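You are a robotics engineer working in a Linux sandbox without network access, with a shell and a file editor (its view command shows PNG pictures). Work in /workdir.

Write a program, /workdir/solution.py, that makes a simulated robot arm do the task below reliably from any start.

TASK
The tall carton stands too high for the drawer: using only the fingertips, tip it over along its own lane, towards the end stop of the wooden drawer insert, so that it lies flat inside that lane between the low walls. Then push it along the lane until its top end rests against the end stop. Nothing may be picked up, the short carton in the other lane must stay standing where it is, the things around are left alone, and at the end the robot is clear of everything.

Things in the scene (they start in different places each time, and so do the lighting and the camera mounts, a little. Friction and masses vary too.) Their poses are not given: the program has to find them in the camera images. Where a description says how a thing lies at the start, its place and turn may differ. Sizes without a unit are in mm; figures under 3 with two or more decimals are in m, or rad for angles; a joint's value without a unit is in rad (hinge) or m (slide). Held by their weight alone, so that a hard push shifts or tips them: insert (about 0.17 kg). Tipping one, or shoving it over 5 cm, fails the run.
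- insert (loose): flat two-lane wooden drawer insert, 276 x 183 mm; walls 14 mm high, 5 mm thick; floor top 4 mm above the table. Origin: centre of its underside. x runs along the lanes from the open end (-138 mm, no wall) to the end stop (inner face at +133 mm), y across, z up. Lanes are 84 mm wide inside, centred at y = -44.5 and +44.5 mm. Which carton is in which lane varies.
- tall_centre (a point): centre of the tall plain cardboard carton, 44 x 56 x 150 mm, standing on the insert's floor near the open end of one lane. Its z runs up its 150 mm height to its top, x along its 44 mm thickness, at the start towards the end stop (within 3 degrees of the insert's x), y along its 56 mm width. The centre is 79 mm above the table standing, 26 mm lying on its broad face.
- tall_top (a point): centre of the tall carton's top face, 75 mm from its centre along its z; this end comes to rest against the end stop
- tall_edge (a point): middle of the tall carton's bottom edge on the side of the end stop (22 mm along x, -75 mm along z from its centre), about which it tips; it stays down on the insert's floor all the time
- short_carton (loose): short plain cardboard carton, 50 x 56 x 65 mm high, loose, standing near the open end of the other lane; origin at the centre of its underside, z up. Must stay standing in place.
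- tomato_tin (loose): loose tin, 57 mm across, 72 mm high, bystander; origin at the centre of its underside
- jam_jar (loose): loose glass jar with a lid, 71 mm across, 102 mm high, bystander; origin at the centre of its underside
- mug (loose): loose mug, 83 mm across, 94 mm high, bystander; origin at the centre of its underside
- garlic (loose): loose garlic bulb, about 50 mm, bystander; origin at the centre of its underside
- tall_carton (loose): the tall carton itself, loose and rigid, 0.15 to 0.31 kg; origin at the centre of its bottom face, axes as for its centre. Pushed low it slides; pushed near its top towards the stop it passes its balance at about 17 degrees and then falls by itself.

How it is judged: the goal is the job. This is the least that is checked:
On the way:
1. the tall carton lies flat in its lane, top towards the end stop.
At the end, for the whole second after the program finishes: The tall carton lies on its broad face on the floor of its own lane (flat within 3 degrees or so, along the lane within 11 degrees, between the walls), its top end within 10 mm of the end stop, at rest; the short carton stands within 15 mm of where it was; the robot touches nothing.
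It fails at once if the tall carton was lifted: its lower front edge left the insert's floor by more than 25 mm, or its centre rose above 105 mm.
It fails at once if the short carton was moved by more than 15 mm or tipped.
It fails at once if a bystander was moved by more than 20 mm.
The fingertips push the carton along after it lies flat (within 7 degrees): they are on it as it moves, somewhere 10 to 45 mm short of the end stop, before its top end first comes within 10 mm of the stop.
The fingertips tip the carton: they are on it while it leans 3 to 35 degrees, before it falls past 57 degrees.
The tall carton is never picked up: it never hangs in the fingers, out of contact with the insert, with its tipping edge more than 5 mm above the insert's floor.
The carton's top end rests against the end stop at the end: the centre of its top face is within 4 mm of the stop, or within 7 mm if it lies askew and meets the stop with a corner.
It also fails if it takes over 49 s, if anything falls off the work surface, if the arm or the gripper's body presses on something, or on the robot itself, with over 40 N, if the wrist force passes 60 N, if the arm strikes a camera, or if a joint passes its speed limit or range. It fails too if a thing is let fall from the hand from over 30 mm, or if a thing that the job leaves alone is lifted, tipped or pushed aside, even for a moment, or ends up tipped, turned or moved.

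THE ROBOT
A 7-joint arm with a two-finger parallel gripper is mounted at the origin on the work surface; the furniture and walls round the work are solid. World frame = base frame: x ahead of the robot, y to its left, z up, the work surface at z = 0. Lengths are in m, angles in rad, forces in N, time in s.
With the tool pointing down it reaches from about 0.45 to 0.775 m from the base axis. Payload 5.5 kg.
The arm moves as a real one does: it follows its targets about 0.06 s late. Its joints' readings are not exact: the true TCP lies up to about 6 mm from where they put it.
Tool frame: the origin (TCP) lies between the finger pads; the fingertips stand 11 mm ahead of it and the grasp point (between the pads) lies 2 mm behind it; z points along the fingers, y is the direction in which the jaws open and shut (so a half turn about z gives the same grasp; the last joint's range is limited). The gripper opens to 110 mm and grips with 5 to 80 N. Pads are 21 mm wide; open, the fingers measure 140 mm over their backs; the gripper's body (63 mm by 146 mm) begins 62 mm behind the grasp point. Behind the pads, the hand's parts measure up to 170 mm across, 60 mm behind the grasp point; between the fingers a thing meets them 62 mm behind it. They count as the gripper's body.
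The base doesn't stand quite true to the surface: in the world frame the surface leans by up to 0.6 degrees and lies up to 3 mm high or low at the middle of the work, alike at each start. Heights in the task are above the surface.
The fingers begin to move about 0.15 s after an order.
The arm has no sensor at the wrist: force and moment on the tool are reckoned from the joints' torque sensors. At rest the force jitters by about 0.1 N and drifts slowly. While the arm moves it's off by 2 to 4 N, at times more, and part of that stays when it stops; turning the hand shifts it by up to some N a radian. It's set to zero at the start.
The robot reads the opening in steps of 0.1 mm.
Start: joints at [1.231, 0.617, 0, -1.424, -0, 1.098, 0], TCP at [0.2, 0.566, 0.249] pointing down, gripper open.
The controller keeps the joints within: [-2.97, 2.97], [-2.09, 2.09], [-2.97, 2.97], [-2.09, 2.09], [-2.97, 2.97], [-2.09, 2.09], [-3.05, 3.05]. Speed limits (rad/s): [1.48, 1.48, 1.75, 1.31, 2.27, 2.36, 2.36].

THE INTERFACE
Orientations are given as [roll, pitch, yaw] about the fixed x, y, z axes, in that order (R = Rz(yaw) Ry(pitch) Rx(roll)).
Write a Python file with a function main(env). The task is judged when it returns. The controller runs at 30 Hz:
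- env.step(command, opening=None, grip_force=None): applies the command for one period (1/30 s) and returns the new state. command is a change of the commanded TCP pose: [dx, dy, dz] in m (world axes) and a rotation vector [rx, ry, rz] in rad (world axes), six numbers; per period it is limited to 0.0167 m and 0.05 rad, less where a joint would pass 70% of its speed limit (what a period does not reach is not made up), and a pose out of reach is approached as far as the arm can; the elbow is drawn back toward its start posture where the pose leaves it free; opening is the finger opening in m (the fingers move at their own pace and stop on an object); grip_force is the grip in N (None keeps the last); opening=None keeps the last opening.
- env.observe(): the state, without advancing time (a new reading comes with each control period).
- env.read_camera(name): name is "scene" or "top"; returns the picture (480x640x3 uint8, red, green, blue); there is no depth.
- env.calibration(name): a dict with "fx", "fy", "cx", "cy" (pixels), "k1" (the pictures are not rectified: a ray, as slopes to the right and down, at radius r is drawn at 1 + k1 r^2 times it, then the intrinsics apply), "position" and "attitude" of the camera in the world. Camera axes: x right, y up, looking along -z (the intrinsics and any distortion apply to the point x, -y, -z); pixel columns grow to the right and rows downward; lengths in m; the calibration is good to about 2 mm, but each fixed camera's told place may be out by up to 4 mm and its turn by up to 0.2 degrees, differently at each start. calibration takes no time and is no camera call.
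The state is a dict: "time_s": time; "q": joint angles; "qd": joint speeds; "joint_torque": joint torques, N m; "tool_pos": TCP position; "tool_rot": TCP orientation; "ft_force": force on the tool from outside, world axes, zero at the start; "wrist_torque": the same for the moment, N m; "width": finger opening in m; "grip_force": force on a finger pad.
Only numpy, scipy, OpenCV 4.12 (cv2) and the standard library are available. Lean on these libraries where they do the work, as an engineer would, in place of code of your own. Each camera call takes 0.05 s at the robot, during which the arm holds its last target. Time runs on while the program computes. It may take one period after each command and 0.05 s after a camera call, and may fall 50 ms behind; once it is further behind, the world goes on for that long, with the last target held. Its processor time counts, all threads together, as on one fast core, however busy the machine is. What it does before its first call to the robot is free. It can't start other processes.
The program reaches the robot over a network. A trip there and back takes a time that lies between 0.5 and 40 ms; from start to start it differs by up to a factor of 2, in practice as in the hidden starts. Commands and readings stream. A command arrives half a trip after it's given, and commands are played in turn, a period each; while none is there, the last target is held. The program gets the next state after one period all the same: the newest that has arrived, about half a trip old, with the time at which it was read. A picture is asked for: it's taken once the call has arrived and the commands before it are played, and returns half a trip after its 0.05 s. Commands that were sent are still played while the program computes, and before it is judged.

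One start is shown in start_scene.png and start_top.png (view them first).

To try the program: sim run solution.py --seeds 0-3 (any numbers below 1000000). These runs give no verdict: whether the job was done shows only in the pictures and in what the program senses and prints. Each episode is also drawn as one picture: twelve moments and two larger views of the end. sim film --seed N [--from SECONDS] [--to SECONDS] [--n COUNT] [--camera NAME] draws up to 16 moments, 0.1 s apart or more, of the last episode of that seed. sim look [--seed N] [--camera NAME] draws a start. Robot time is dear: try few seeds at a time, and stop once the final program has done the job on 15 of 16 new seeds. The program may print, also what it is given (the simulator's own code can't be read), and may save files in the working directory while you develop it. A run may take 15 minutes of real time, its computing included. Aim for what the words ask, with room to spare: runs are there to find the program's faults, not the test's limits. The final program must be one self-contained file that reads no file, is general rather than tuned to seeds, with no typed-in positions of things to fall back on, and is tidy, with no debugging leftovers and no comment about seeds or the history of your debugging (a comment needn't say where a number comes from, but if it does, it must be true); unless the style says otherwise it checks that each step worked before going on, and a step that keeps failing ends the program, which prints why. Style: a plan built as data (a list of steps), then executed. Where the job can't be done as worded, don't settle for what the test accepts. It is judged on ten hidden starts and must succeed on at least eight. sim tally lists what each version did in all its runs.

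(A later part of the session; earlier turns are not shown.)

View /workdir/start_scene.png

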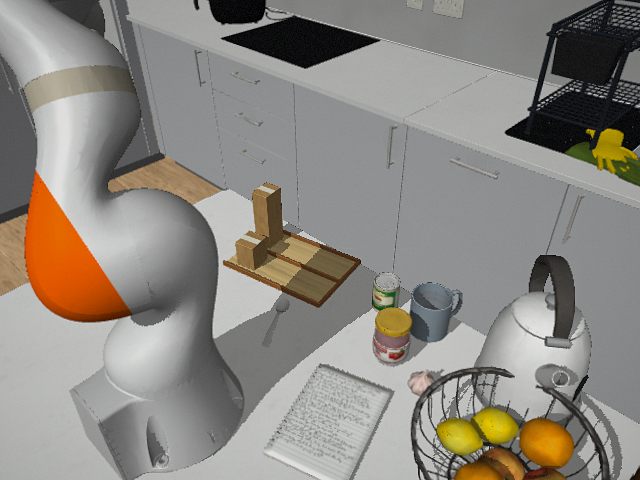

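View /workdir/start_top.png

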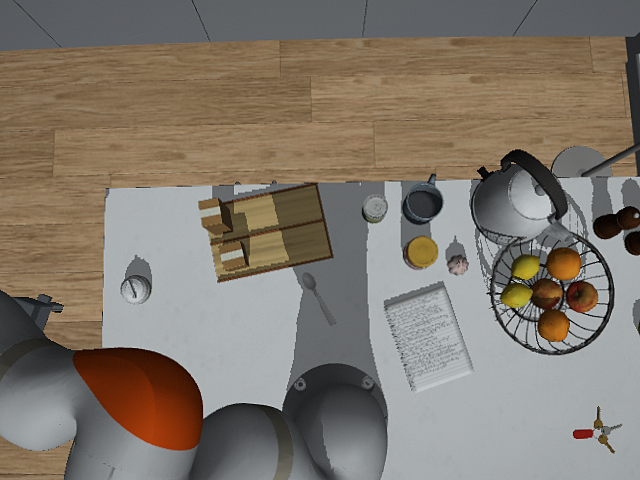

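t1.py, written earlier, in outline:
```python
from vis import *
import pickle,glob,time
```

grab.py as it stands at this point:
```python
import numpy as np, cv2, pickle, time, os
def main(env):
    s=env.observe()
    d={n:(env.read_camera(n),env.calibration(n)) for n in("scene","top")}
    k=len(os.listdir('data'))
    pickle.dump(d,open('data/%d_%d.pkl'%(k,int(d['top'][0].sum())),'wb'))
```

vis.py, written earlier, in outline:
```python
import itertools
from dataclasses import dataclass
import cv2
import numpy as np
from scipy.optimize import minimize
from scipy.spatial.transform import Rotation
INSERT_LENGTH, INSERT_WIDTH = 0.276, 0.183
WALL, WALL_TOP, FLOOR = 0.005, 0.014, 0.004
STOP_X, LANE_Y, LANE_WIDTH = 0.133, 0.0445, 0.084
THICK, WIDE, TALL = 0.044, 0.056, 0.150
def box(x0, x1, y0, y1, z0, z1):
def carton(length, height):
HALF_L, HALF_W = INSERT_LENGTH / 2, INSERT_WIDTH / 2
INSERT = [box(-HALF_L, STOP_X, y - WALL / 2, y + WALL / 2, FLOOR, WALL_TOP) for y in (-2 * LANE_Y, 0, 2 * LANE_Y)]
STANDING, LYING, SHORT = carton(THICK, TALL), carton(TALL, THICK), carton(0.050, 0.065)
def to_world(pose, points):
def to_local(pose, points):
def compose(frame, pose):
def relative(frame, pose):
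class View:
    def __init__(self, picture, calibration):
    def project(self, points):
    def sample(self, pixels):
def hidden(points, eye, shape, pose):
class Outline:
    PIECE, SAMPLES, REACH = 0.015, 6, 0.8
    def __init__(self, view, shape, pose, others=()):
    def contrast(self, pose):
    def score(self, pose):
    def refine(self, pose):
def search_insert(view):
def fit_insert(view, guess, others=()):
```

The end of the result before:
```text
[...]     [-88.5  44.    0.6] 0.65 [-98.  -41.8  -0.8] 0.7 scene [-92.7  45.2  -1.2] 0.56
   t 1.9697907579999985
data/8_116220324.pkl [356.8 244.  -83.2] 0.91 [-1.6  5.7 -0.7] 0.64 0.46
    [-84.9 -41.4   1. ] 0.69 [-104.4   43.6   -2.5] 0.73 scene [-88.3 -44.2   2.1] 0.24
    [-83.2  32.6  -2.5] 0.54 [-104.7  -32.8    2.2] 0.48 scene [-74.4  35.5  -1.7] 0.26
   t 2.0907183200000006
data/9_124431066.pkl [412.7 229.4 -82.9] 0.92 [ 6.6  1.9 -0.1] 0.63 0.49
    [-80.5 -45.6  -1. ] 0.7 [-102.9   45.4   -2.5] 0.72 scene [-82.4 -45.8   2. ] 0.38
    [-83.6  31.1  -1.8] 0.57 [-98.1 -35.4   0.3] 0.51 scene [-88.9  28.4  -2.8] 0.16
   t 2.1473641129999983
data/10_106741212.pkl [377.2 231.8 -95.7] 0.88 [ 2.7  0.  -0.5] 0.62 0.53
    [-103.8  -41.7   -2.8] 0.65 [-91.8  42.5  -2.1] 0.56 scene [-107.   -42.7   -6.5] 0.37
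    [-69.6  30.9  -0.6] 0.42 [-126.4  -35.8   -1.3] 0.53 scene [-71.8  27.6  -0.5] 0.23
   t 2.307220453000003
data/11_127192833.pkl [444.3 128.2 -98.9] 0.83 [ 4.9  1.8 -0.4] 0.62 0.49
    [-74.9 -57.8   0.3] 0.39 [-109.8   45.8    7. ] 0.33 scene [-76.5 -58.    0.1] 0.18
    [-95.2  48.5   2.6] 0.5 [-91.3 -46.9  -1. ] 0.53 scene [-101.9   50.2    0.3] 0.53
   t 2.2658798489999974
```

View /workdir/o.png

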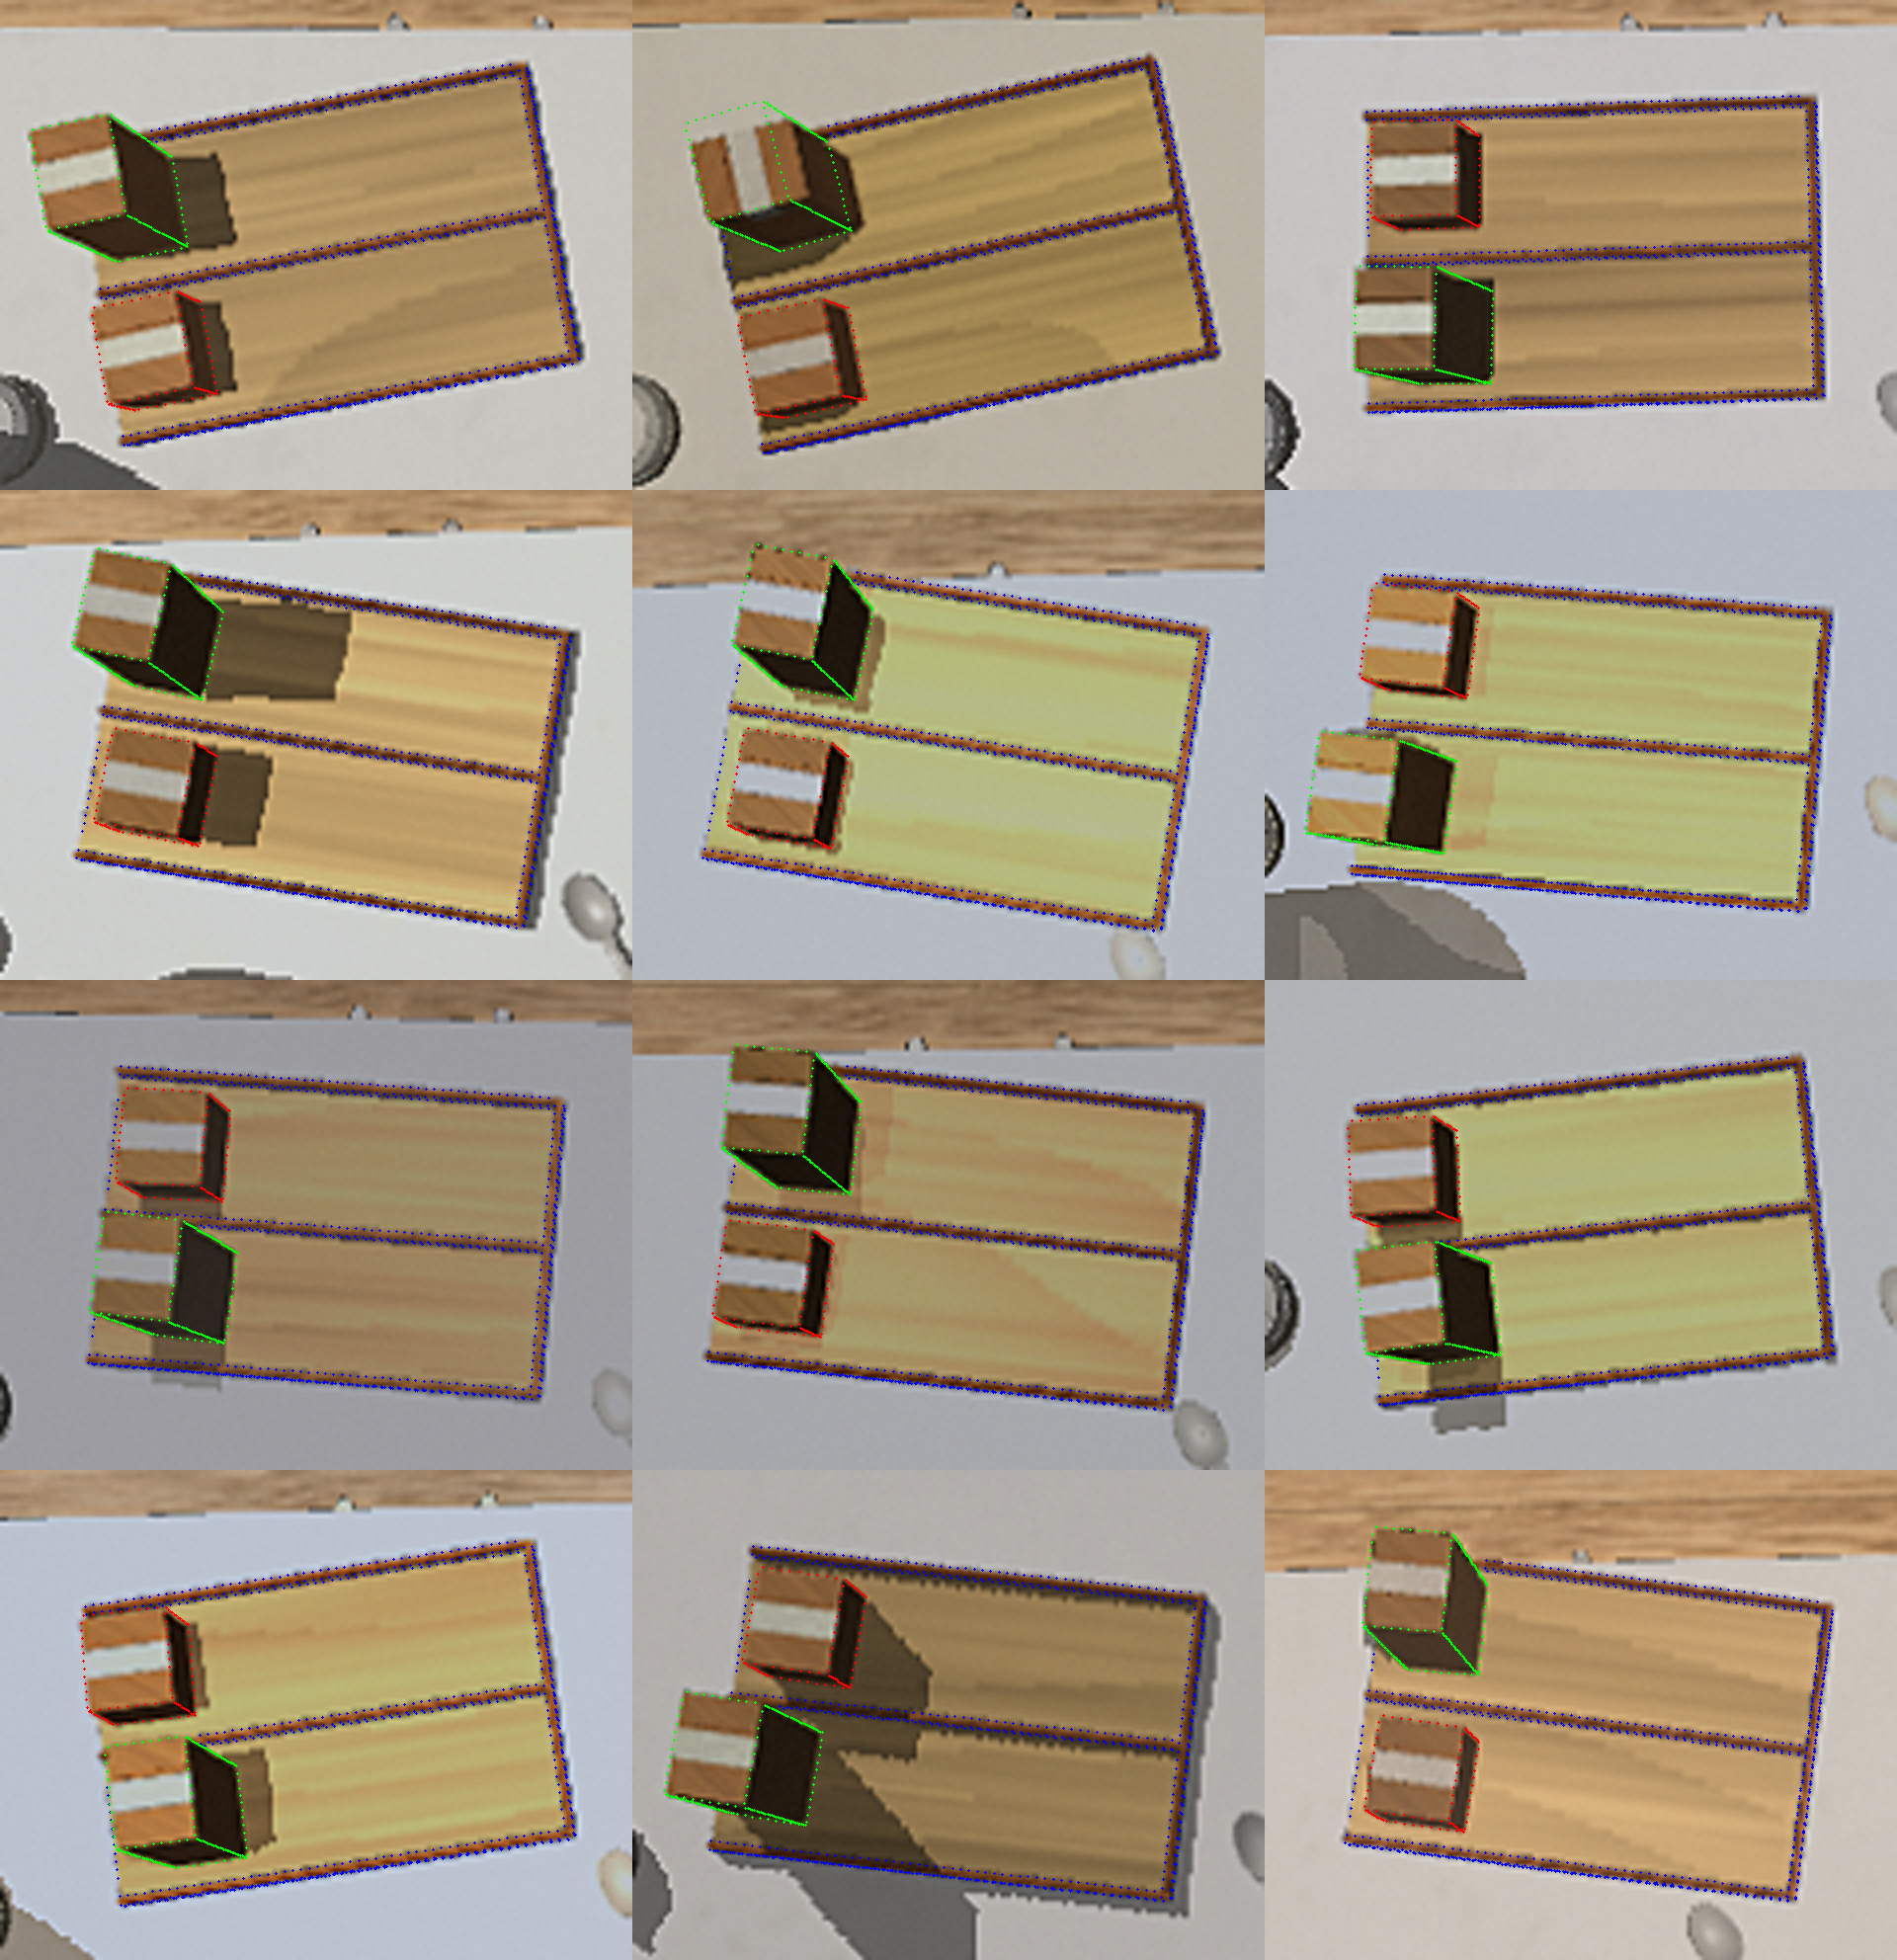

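```bash
cd /workdir; cat > t2.py <<'E'
from t1 import *
d=pickle.load(open(fs[1],'rb'));U=[1000,1000,57.3]
ims=[]
v=View(*d['top']); ins,sc=fit_insert(v,search_insert(v))
best=max((fit_carton(v,STANDING,ins,LANE_Y,(-.125,-.05),yaws=[y]) for y in np.radians(np.arange(0,180,15))),key=lambda f:f[1])
print(relative(ins,best[0])*U,best[1])
ims.append(draw(d['top'][0],v,[(INSERT,ins),(STANDING,best[0])],ins,6))
v2=View(*d['scene']); p,s=Outline(v2,STANDING,best[0]+[.008,-.002,0]).refine(best[0]+[.008,-.002,0]);print(p*U,s)
ims.append(draw(d['scene'][0],v2,[(STANDING,p)],p,6))
cv2.imwrite('o.png',np.hstack(ims))
E
python3 t2.py; for s in $(seq 12 59); do sim look --seed $s --camera top; done >/dev/null; python3 -c "
import cv2,numpy as np
t=[cv2.resize(cv2.imread('pics/look_%d.png'%i)[150:310,140:350],None,fx=1.5,fy=1.5,interpolation=cv2.INTER_CUBIC) for i in range(13,61)]
for i,x in enumerate(t): cv2.putText(x,str(i+12),(270,230),0,.7,(0,0,255),2)
cv2.imwrite('m_top.png',np.vstack([np.hstack(t[i:i+6]) for i in range(0,48,6)]))"
```

View /workdir/o.png

View /workdir/m_top.png

```text
[-80.42056387  47.59202245  93.00761249] 0.5342020233963019
[439.76884705 349.32655798  11.1242134 ] 0.5785069134853194
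```

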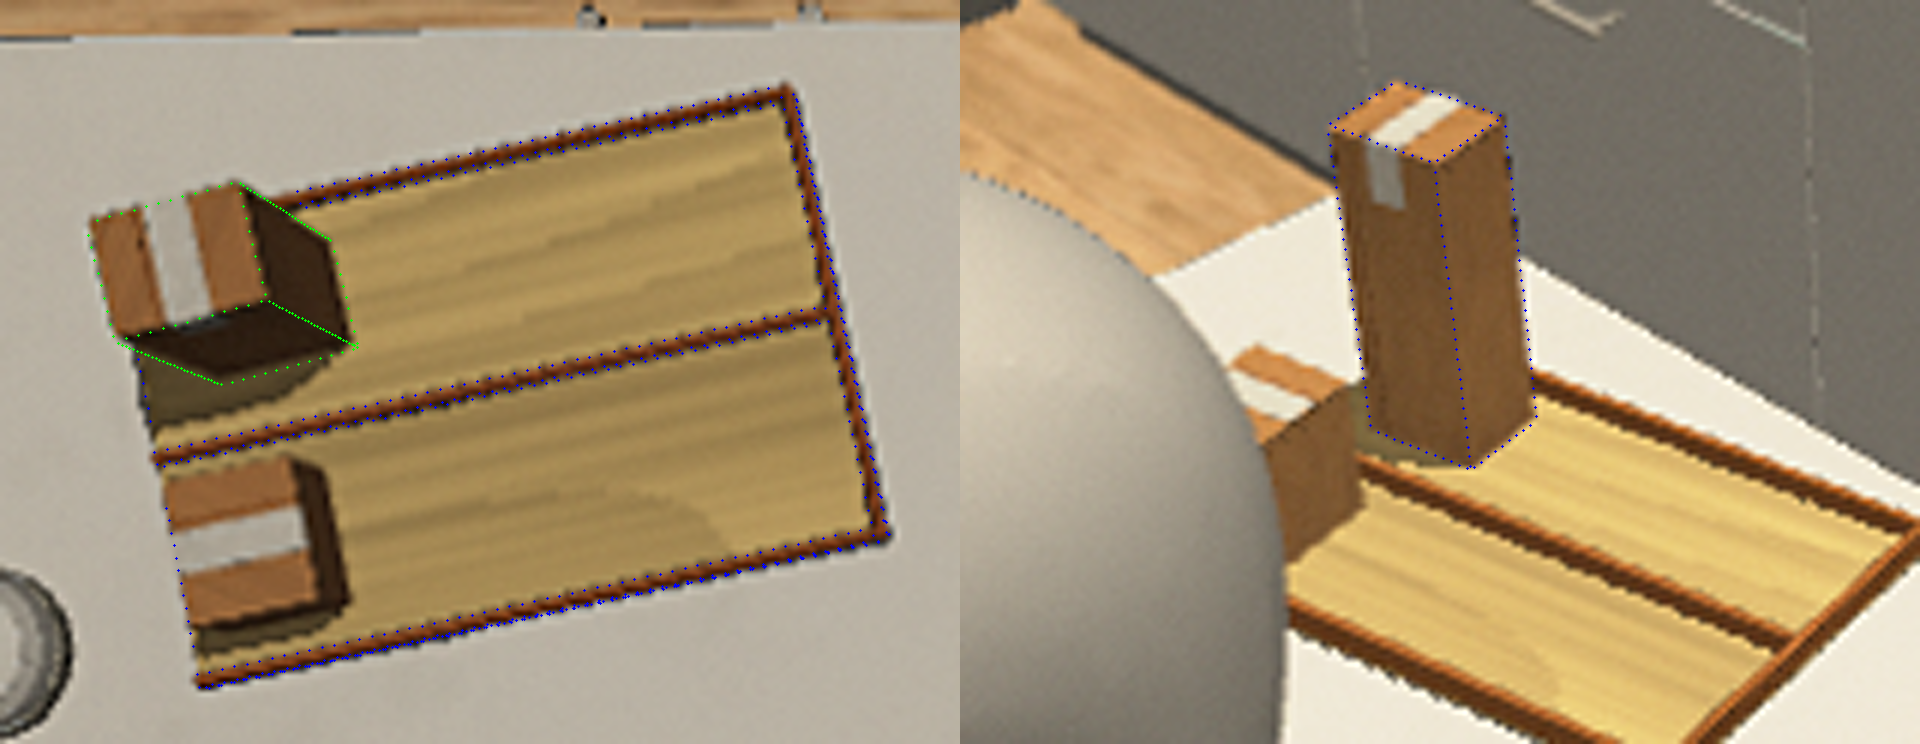

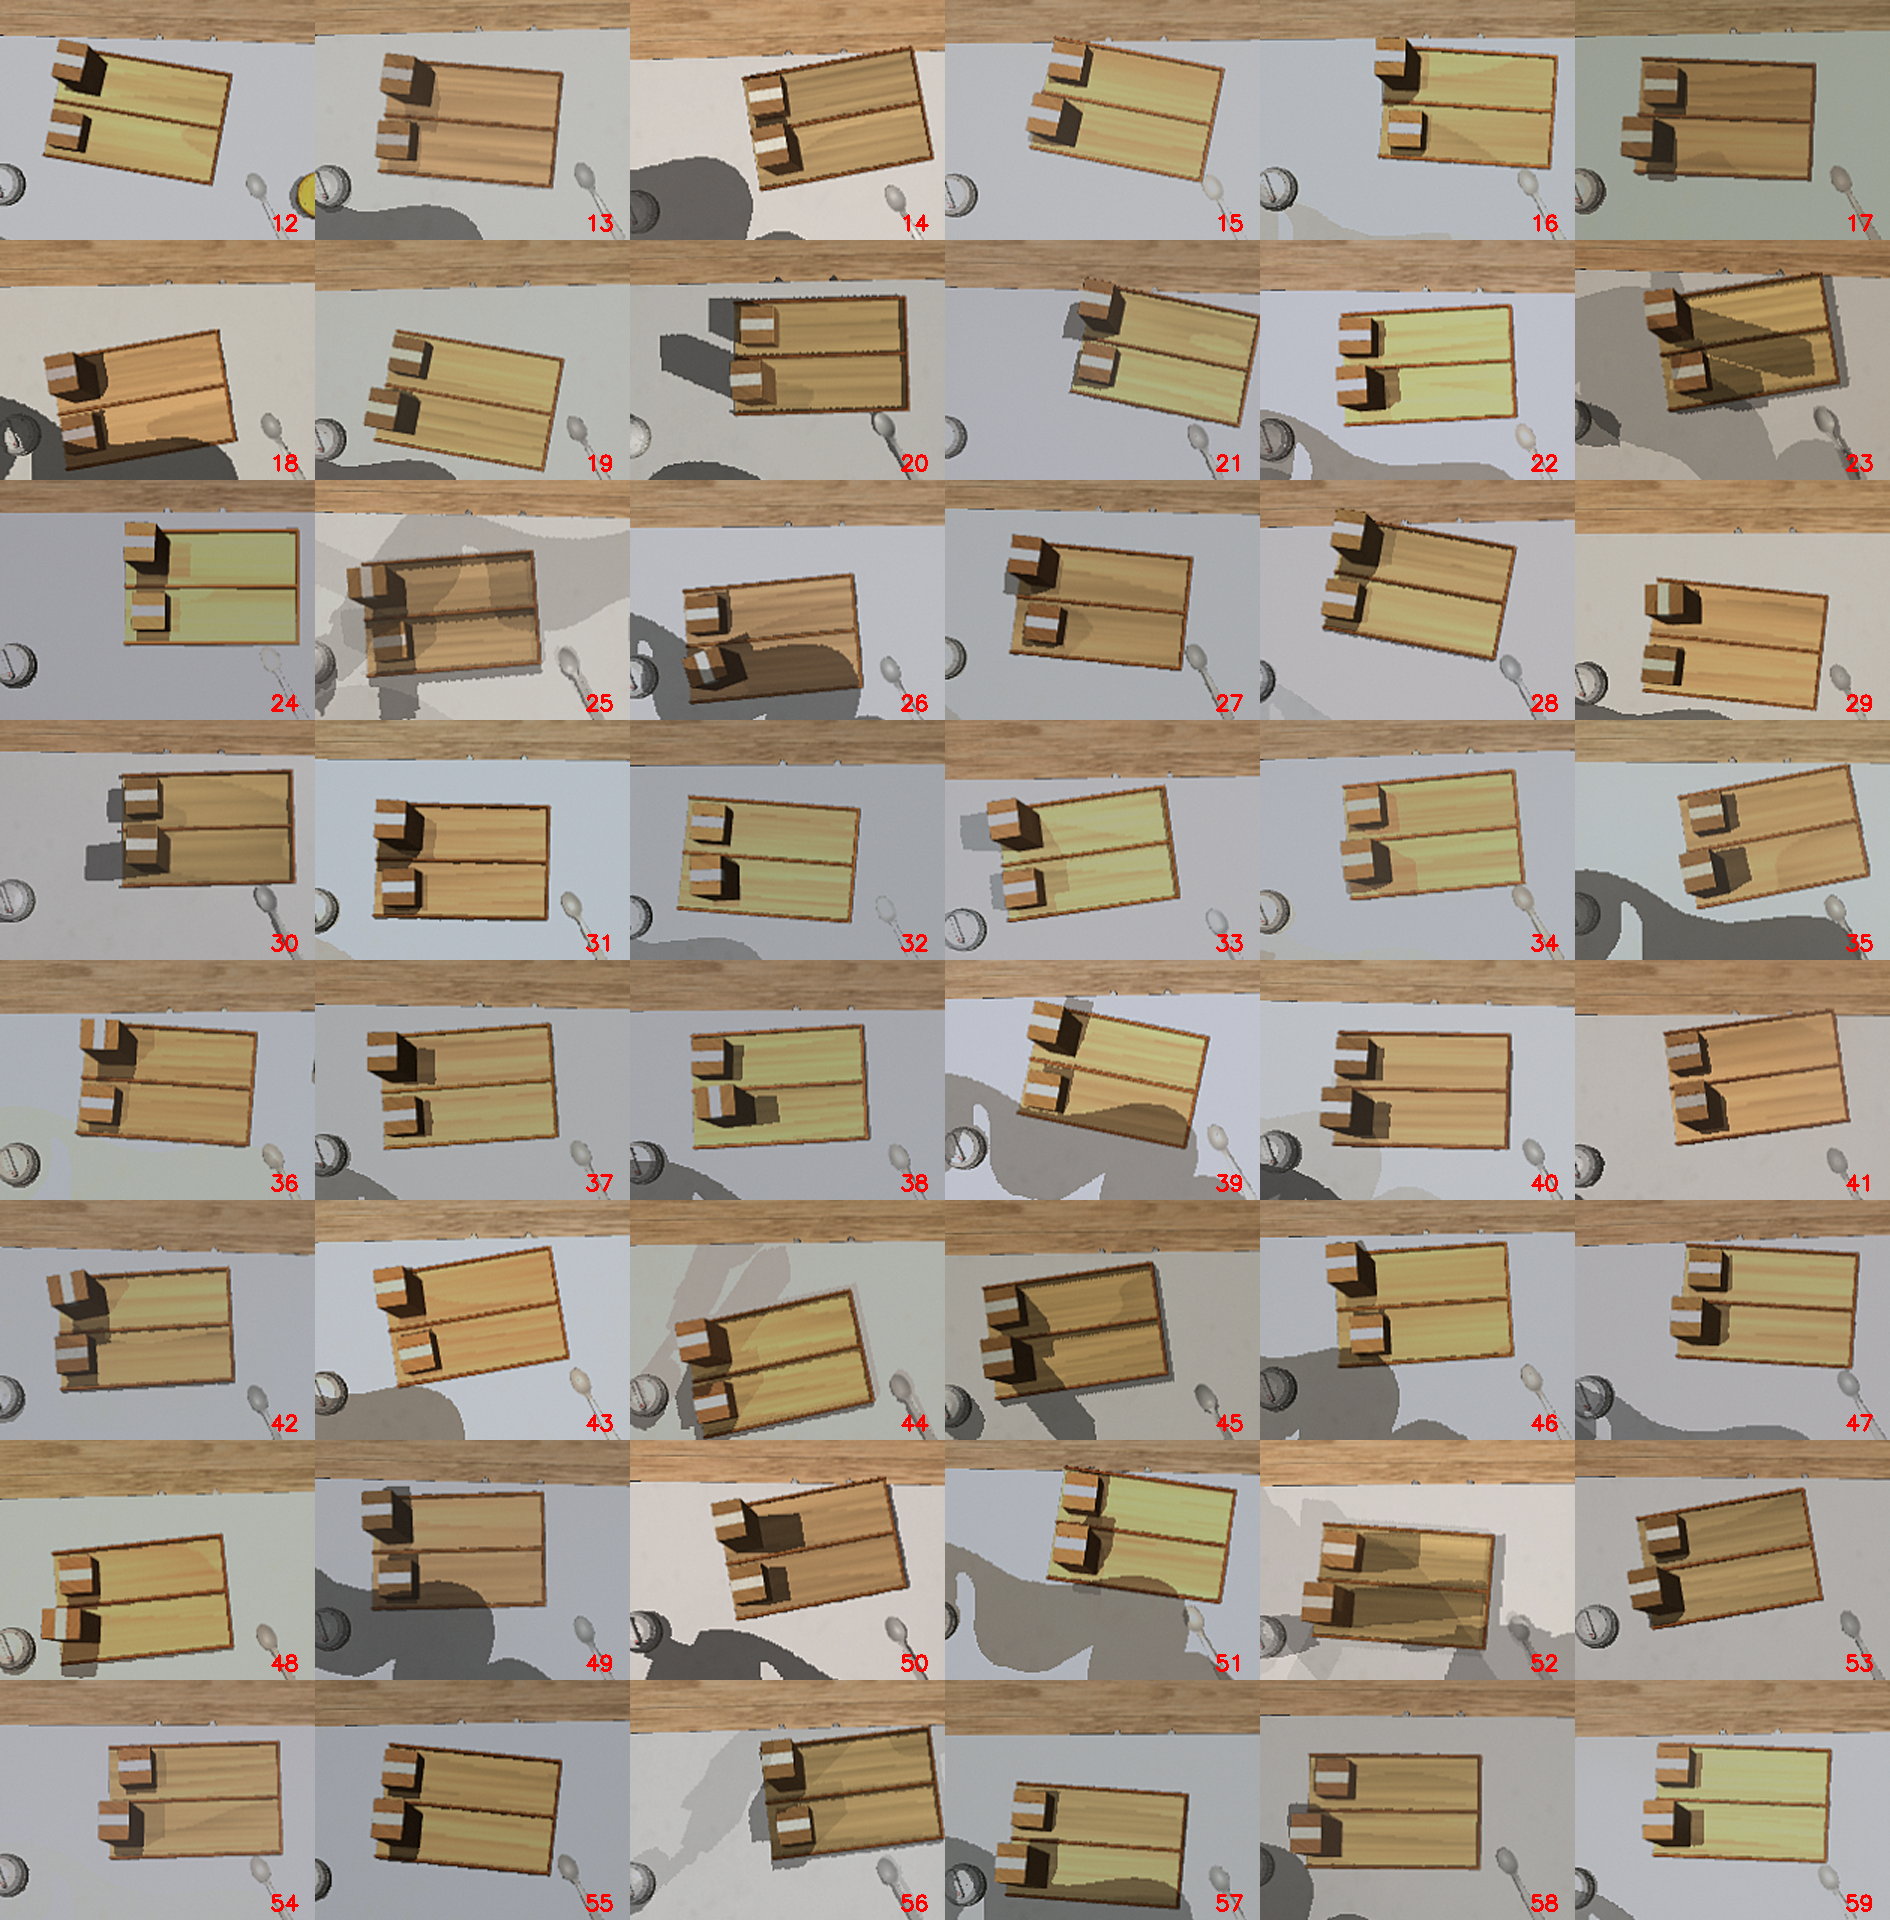

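```bash
cd /workdir; for s in 25 26 29 36 38 42 48 57 20 23 44 18; do sim run grab.py --seeds $s >/dev/null; done; cat > t3.py <<'E'
from t1 import *
U=[1000,1000,57.3];np.set_printoptions(precision=1,suppress=True)
ims=[]
for f in fs[12:]:
  d=pickle.load(open(f,'rb'))
  v=View(*d['top']); ins,sc=fit_insert(v,search_insert(v))
  R=[fit_carton(v,STANDING,ins,l,(-.115,-.07),yaws=[y]) for y in np.radians([0,75,90,105]) for l in (-LANE_Y,LANE_Y)]
  best=max(R,key=lambda f:f[1])
  print(f,ins*U,sc,relative(ins,best[0])*U,np.array([r[1] for r in R])*100)
  row=[]
  for n in('top','scene'):
    x,y=(View(*d[n]).project(np.array([*best[0][:2],.09]))-45).astype(int)
    row.append(cv2.resize(d[n][0][y:y+90,x:x+90,::-1],None,fx=3.5,fy=3.5,interpolation=cv2.INTER_CUBIC))
  ims.append(np.hstack(row))
cv2.imwrite('o.png',np.vstack([np.hstack(ims[i:i+3]) for i in range(0,12,3)]))
E
python3 t3.py
```

View /workdir/o.png

```text
data/12_121896288.pkl [379.6 239.7 -84.3] 0.7840398038712364 [-96.7  37.3  93.2] [25.7 33.  37.  43.  37.  43.  37.  43.1]
data/13_117937593.pkl [359.  243.8 -84.8] 0.8108851432621291 [-74.6 -47.1 103.1] [33.9 38.7 31.2 36.5 32.9 38.9 41.1 35.5]
data/14_115404666.pkl [361.8 219.9 -95.7] 0.8634414904748161 [-86.9  43.6  95.2] [51.8 45.8 33.3 37.1 39.1 52.  37.  47.3]
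data/15_113816557.pkl [423.8 218.6 -94.2] 0.8474050367270718 [-80.4  45.2  90.6] [38.5 43.  40.3 56.  39.6 56.  29.8 56. ]
data/16_104904616.pkl [424.3 245.2 -86.8] 0.8862440856124704 [-75.9 -32.3  -4.7] [52.9 48.9 30.  32.1 30.5 43.6 50.6 42.5]
data/17_110025352.pkl [417.5 231.8 -85.2] 0.796705431658703 [-87.6  43.4 100.1] [36.5 36.9 30.7 51.9 30.6 52.  28.4 52. ]
data/18_112631007.pkl [375.8 247.3 -85.3] 0.9314094607059604 [-97.5 -37.9  81.4] [44.4 47.4 63.3 50.6 63.3 50.6 63.3 46.2]
data/19_105087645.pkl [367.6 246.6 -94.1] 0.9198449466890637 [-94.5 -47.9  -0.4] [66.9 51.8 38.9 41.9 42.3 41.6 42.3 33.7]
data/20_110137792.pkl [422.3 147.  -89.4] 0.8928379441130975 [-94.4 -48.2   1.7] [53.  43.5 33.6 49.9 38.3 49.9 32.6 49.9]
data/21_97307965.pkl [435.6 179.5 -79.1] 0.842480042833666 [-101.3   44.4   -0.3] [46.4 65.2 40.3 29.2 45.  39.5 45.1 39.5]
data/22_109816481.pkl [353.  247.5 -78.2] 0.8500968448478247 [-90.3  44.9  -1.3] [42.8 60.9 49.2 35.2 49.1 38.1 49.1 36.4]
data/23_114511764.pkl [356.6 262.1 -80.6] 0.8282916644024919 [-86.7  41.2   0.3] [39.9 60.4 31.6 34.1 38.1 34.  30.1 27.8]
```

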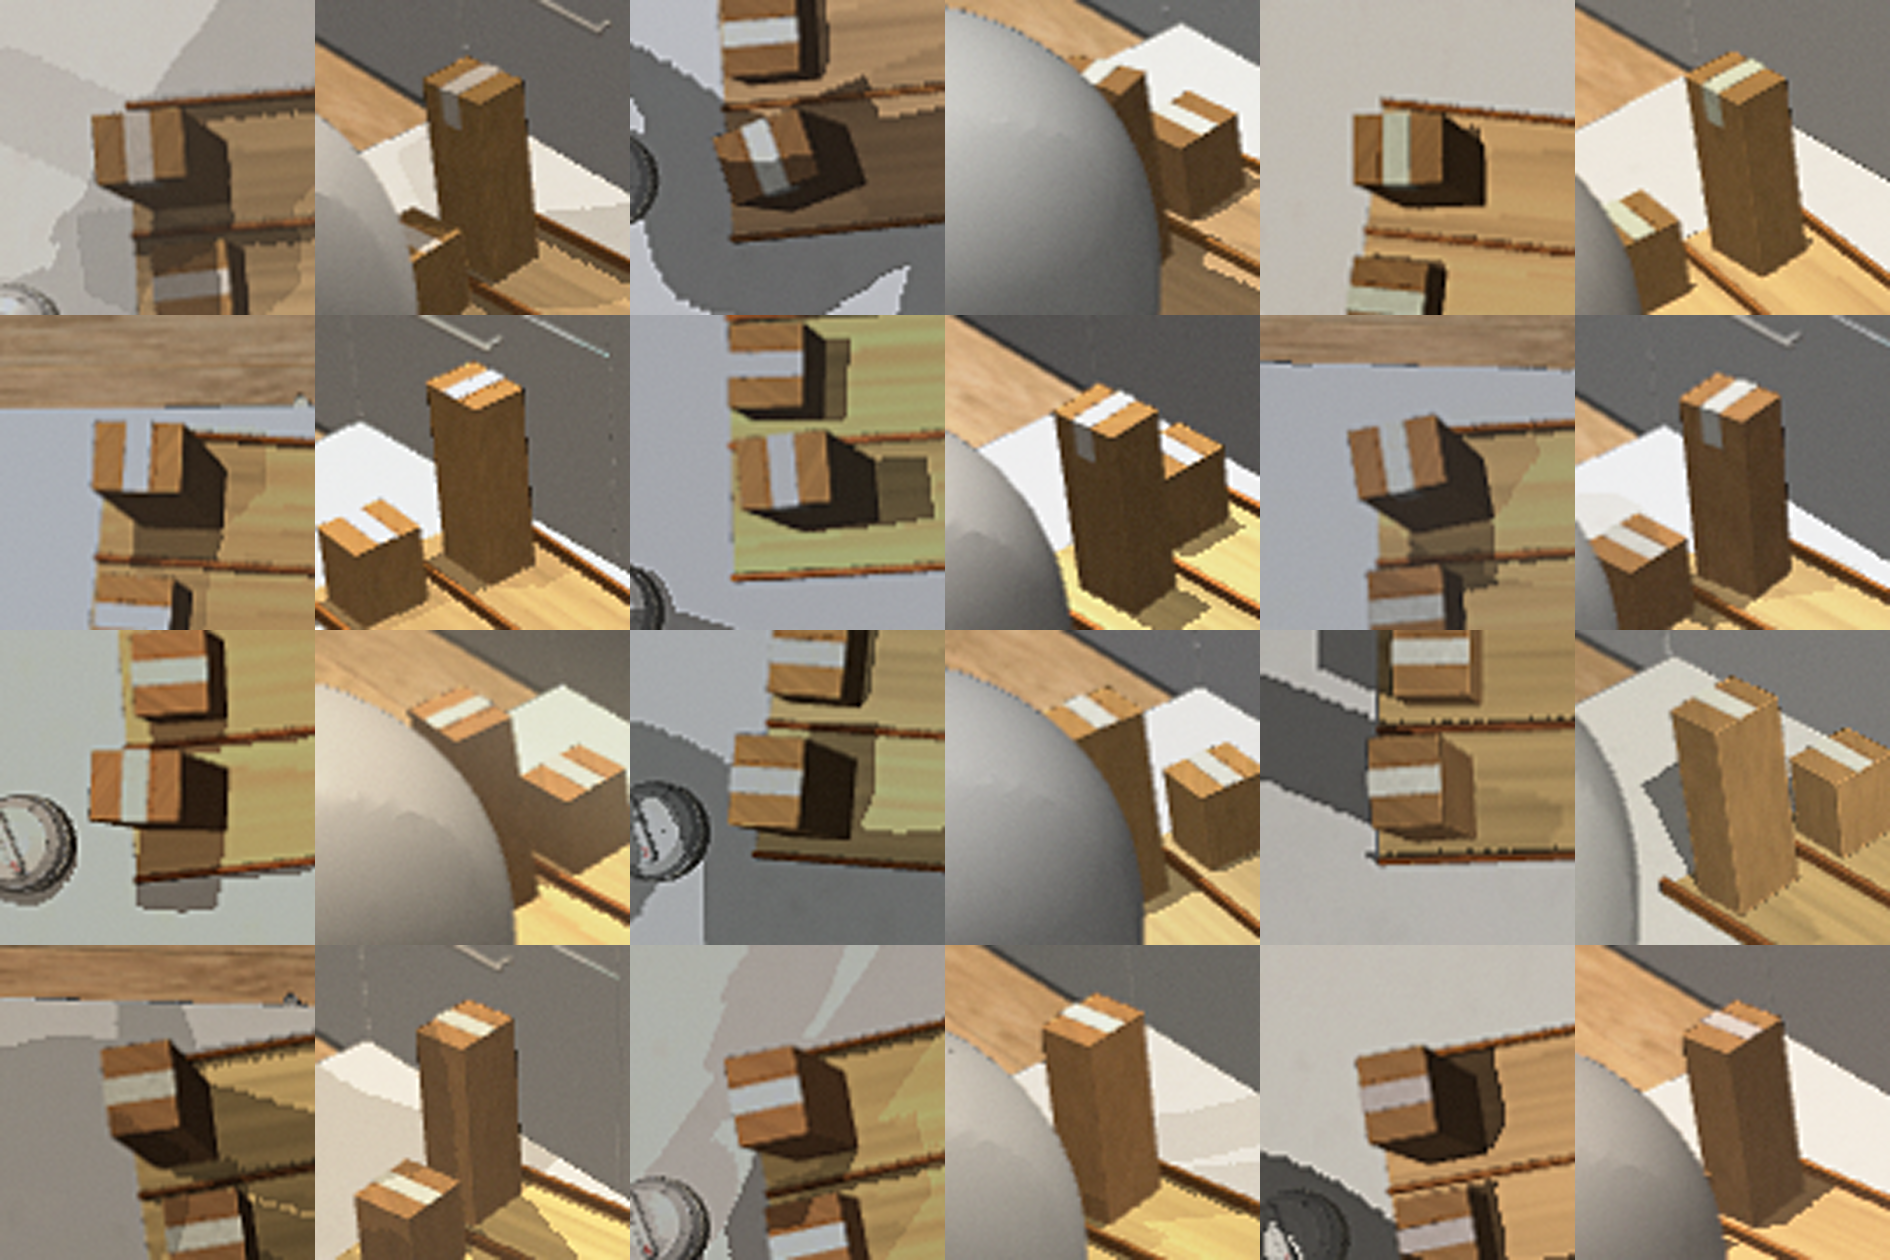

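```bash
cd /workdir; cat > look.py <<'E'
import numpy as np, cv2
from scipy.spatial.transform import Rotation as R
def main(env):
    s=env.observe(); p=s['tool_pos'].copy(); r=R.from_euler('xyz',s['tool_rot'])
    ims=[]
    for tgt,yaw in [((.2,.566,.25),-1.91),((.36,.44,.3),-1.57),((.33,.33,.28),-1.57),((.45,.2,.3),-1.57),((.55,-.1,.35),-1.57)]:
        rt=R.from_euler('xyz',[np.pi,0,yaw]); n=30; d=(np.array(tgt)-p)/n; dr=(rt*r.inv()).as_rotvec()/n
        for i in range(n): s=env.step([*d,*dr])
        for i in range(5): s=env.step([0]*6)
        p=np.array(tgt); r=rt; print(s['tool_pos'].round(4),s['q'].round(2),s['ft_force'].round(1))
        ims.append(np.vstack([env.read_camera(c)[60:360,100:460,::-1] for c in('scene','top')]))
    cv2.imwrite('o2.png',np.hstack(ims))
E
sim run look.py --seeds 26
```

View /workdir/o2.png

```text
seed 26: ran (7.92 s)
  peaks (forces smoothed over 0.04 s; joint_speed as a share of its limit): {'wrist_N': 8.02, 'joint_speed': 0.43}
  printed:
    [0.2   0.566 0.25 ] [ 1.23  0.62  0.   -1.42 -0.    1.1  -0.  ] [-0.1  0.9 -0.3]
    [0.3604 0.4398 0.3001] [ 0.87  0.5   0.02 -1.48 -0.01  1.17 -0.68] [ 0.1  1.  -1.5]
    [0.33   0.3299 0.28  ] [ 0.79  0.3  -0.01 -1.82  0.    1.02 -0.79] [-0.5  3.3 -1.8]
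    [0.4501 0.1998 0.3   ] [ 0.49  0.33 -0.09 -1.72  0.03  1.09 -1.18] [ 0.2  2.2 -1.7]
    [ 0.55   -0.1006  0.3499] [-0.05  0.44 -0.18 -1.44  0.08  1.27 -1.81] [ 0.6  1.9 -1.7]
seed 26 drawn, picture: /workdir/pics/film_25_26.png
1 run
```

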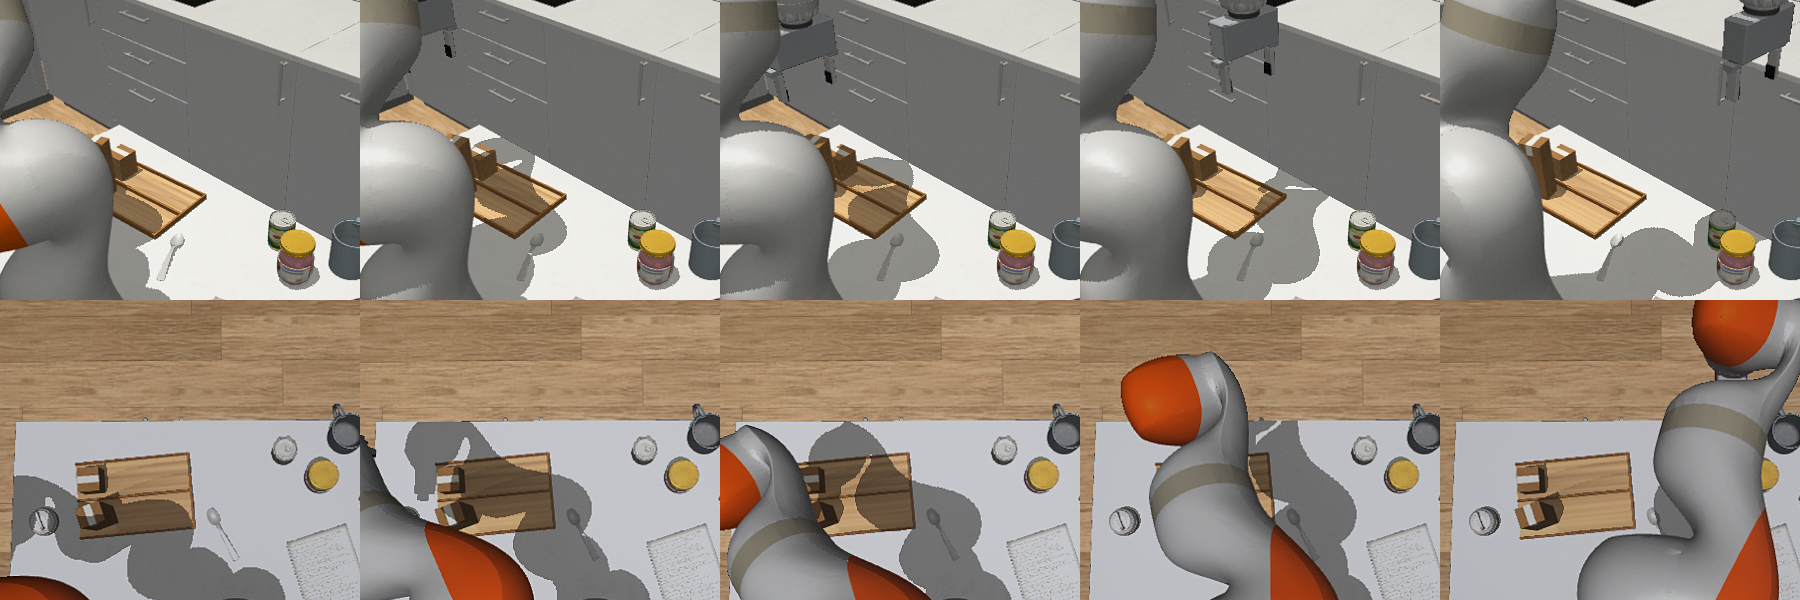

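```bash
cd /workdir; cat > t4.py <<'E'
import vis,sys
from t1 import *
U=[1000,1000,57.3];np.set_printoptions(precision=1,suppress=True,linewidth=150)
def feat(v,pic,mode):
    if mode=='log': return
    im=cv2.GaussianBlur(pic.astype(np.float32),(0,0),0.6)
    r,g,b=cv2.split(im); L=cv2.GaussianBlur(r,(0,0),5)+20
    v.colour=cv2.merge([g/L,2*(r-1.2*g)/L,1.5*(.8*g-b)/L])
def sc(self,pose):
    step,length=self.contrast(pose); return float(np.tanh(step/K)@length/length.sum())
TAPE=[box(-.022,.022,-.009,.009,.154,.1541)]
for mode,K,wt in [('log',.5,.014),('log',.5,.018),('lin',.5,.014),('lin',.5,.018)]:
  Outline.score=sc
  for b in INSERT[:4]: b[1,2]=wt
  out=[]
  for f in [fs[i] for i in (0,2,3,4,6,7,9,10,11,20,21,22,23)]:
    d=pickle.load(open(f,'rb'))
    v=View(*d['top']); g=search_insert(v);v2=View(*d['scene']); feat(v,d['top'][0],mode);feat(v2,d['scene'][0],mode)
    ins,s=fit_insert(v,g);ins2,s2=max((fit_insert(v2,ins+[a,b,0]) for a in(-.005,0,.005) for b in (-.005,0,.005)),key=lambda f:f[1])
    a=max([fit_carton(v,STANDING+TAPE,ins,l,(-.115,-.07)) for l in (-LANE_Y,LANE_Y)],key=lambda f:f[1])
    r=relative(ins,a[0]); p=compose(ins2,r); b=Outline(v2,STANDING+TAPE,p).refine(p)
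    out.append([s*100,s2*100,*(ins2-ins)*U,*(r-[0,np.sign(r[1])*LANE_Y,0])*U,*(relative(ins2,b[0])-r)*U])
  out=np.array(out);print(mode,wt);print(np.median(out,0));print(out.std(0))
  if mode=='lin' and wt==.014:print(out)
E
OMP_NUM_THREADS=1 python3 t4.py
```

View /workdir/pics/film_25_26.png

```text
log 0.014
[ 87.7  63.3   2.6   2.2  -0.4 -90.2   0.5  -0.7  -4.7   0.6  -0.2]
[3.2 7.2 2.7 2.9 0.3 8.5 2.4 1.7 1.6 1.2 2.2]
log 0.018
[ 86.5  62.3   1.5   1.8  -0.4 -90.4   0.6  -0.9  -5.5   0.9   0.9]
[3.4 6.2 2.9 3.  0.2 8.5 2.3 1.8 1.5 1.1 1.9]
lin 0.014
[ 73.3  57.6   2.    1.8  -0.4 -90.8   0.5  -0.7  -4.5   0.6  -0.3]
[5.7 7.3 2.7 2.9 0.3 8.4 2.4 1.7 1.6 1.  1.4]
[[  75.2   52.8    1.3    1.8   -0.9 -105.2    3.1    2.3   -7.6    2.1    2.1]
 [  74.2   61.1    1.3    2.7   -0.3  -85.1   -3.3   -0.7   -1.9   -0.     0.1]
 [  75.8   66.7   -3.1    3.4   -0.5  -99.6    1.6   -2.7   -5.3    0.    -1.5]
 [  84.4   69.7    1.2   -0.     0.2  -87.     0.7   -2.    -5.     0.9   -0.9]
 [  69.9   57.6    3.9    4.7   -0.3  -77.2    1.1   -1.6   -4.3    0.6   -0.7]
 [  78.6   67.9   -2.2   -1.7   -0.4  -89.    -0.3    1.1   -4.2    1.    -2.1]
 [  82.8   57.8    7.     1.8   -0.3  -81.4   -0.9   -0.9   -2.3    0.     2.4]
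 [  69.3   48.9    2.    -0.3   -0.5 -104.     3.1   -2.2   -2.9   -0.5   -0.8]
 [  69.3   55.5    5.     1.6   -0.3  -95.4    4.     2.5   -7.1    1.8   -0.7]
 [  73.3   59.9    4.7    3.9   -0.4  -94.8   -3.6    1.9   -3.5    0.6   -0.3]
 [  65.8   53.3    0.5    4.2   -0.2 -101.4    0.1   -0.6   -4.5    2.5    0.7]
 [  66.6   48.2    2.4    3.3   -0.4  -90.8    0.5   -1.2   -5.7    2.2    1.9]
 [  68.6   46.     4.1   -6.2   -0.9  -87.4   -3.2    0.9   -5.4   -0.3    0.7]]
lin 0.018
[ 72.7  56.5   0.6   0.8  -0.4 -90.9   0.7  -0.6  -5.5   1.5  -0.4]
[5.6 6.7 2.9 2.8 0.2 8.4 2.4 1.6 1.7 1.  1.3]
```

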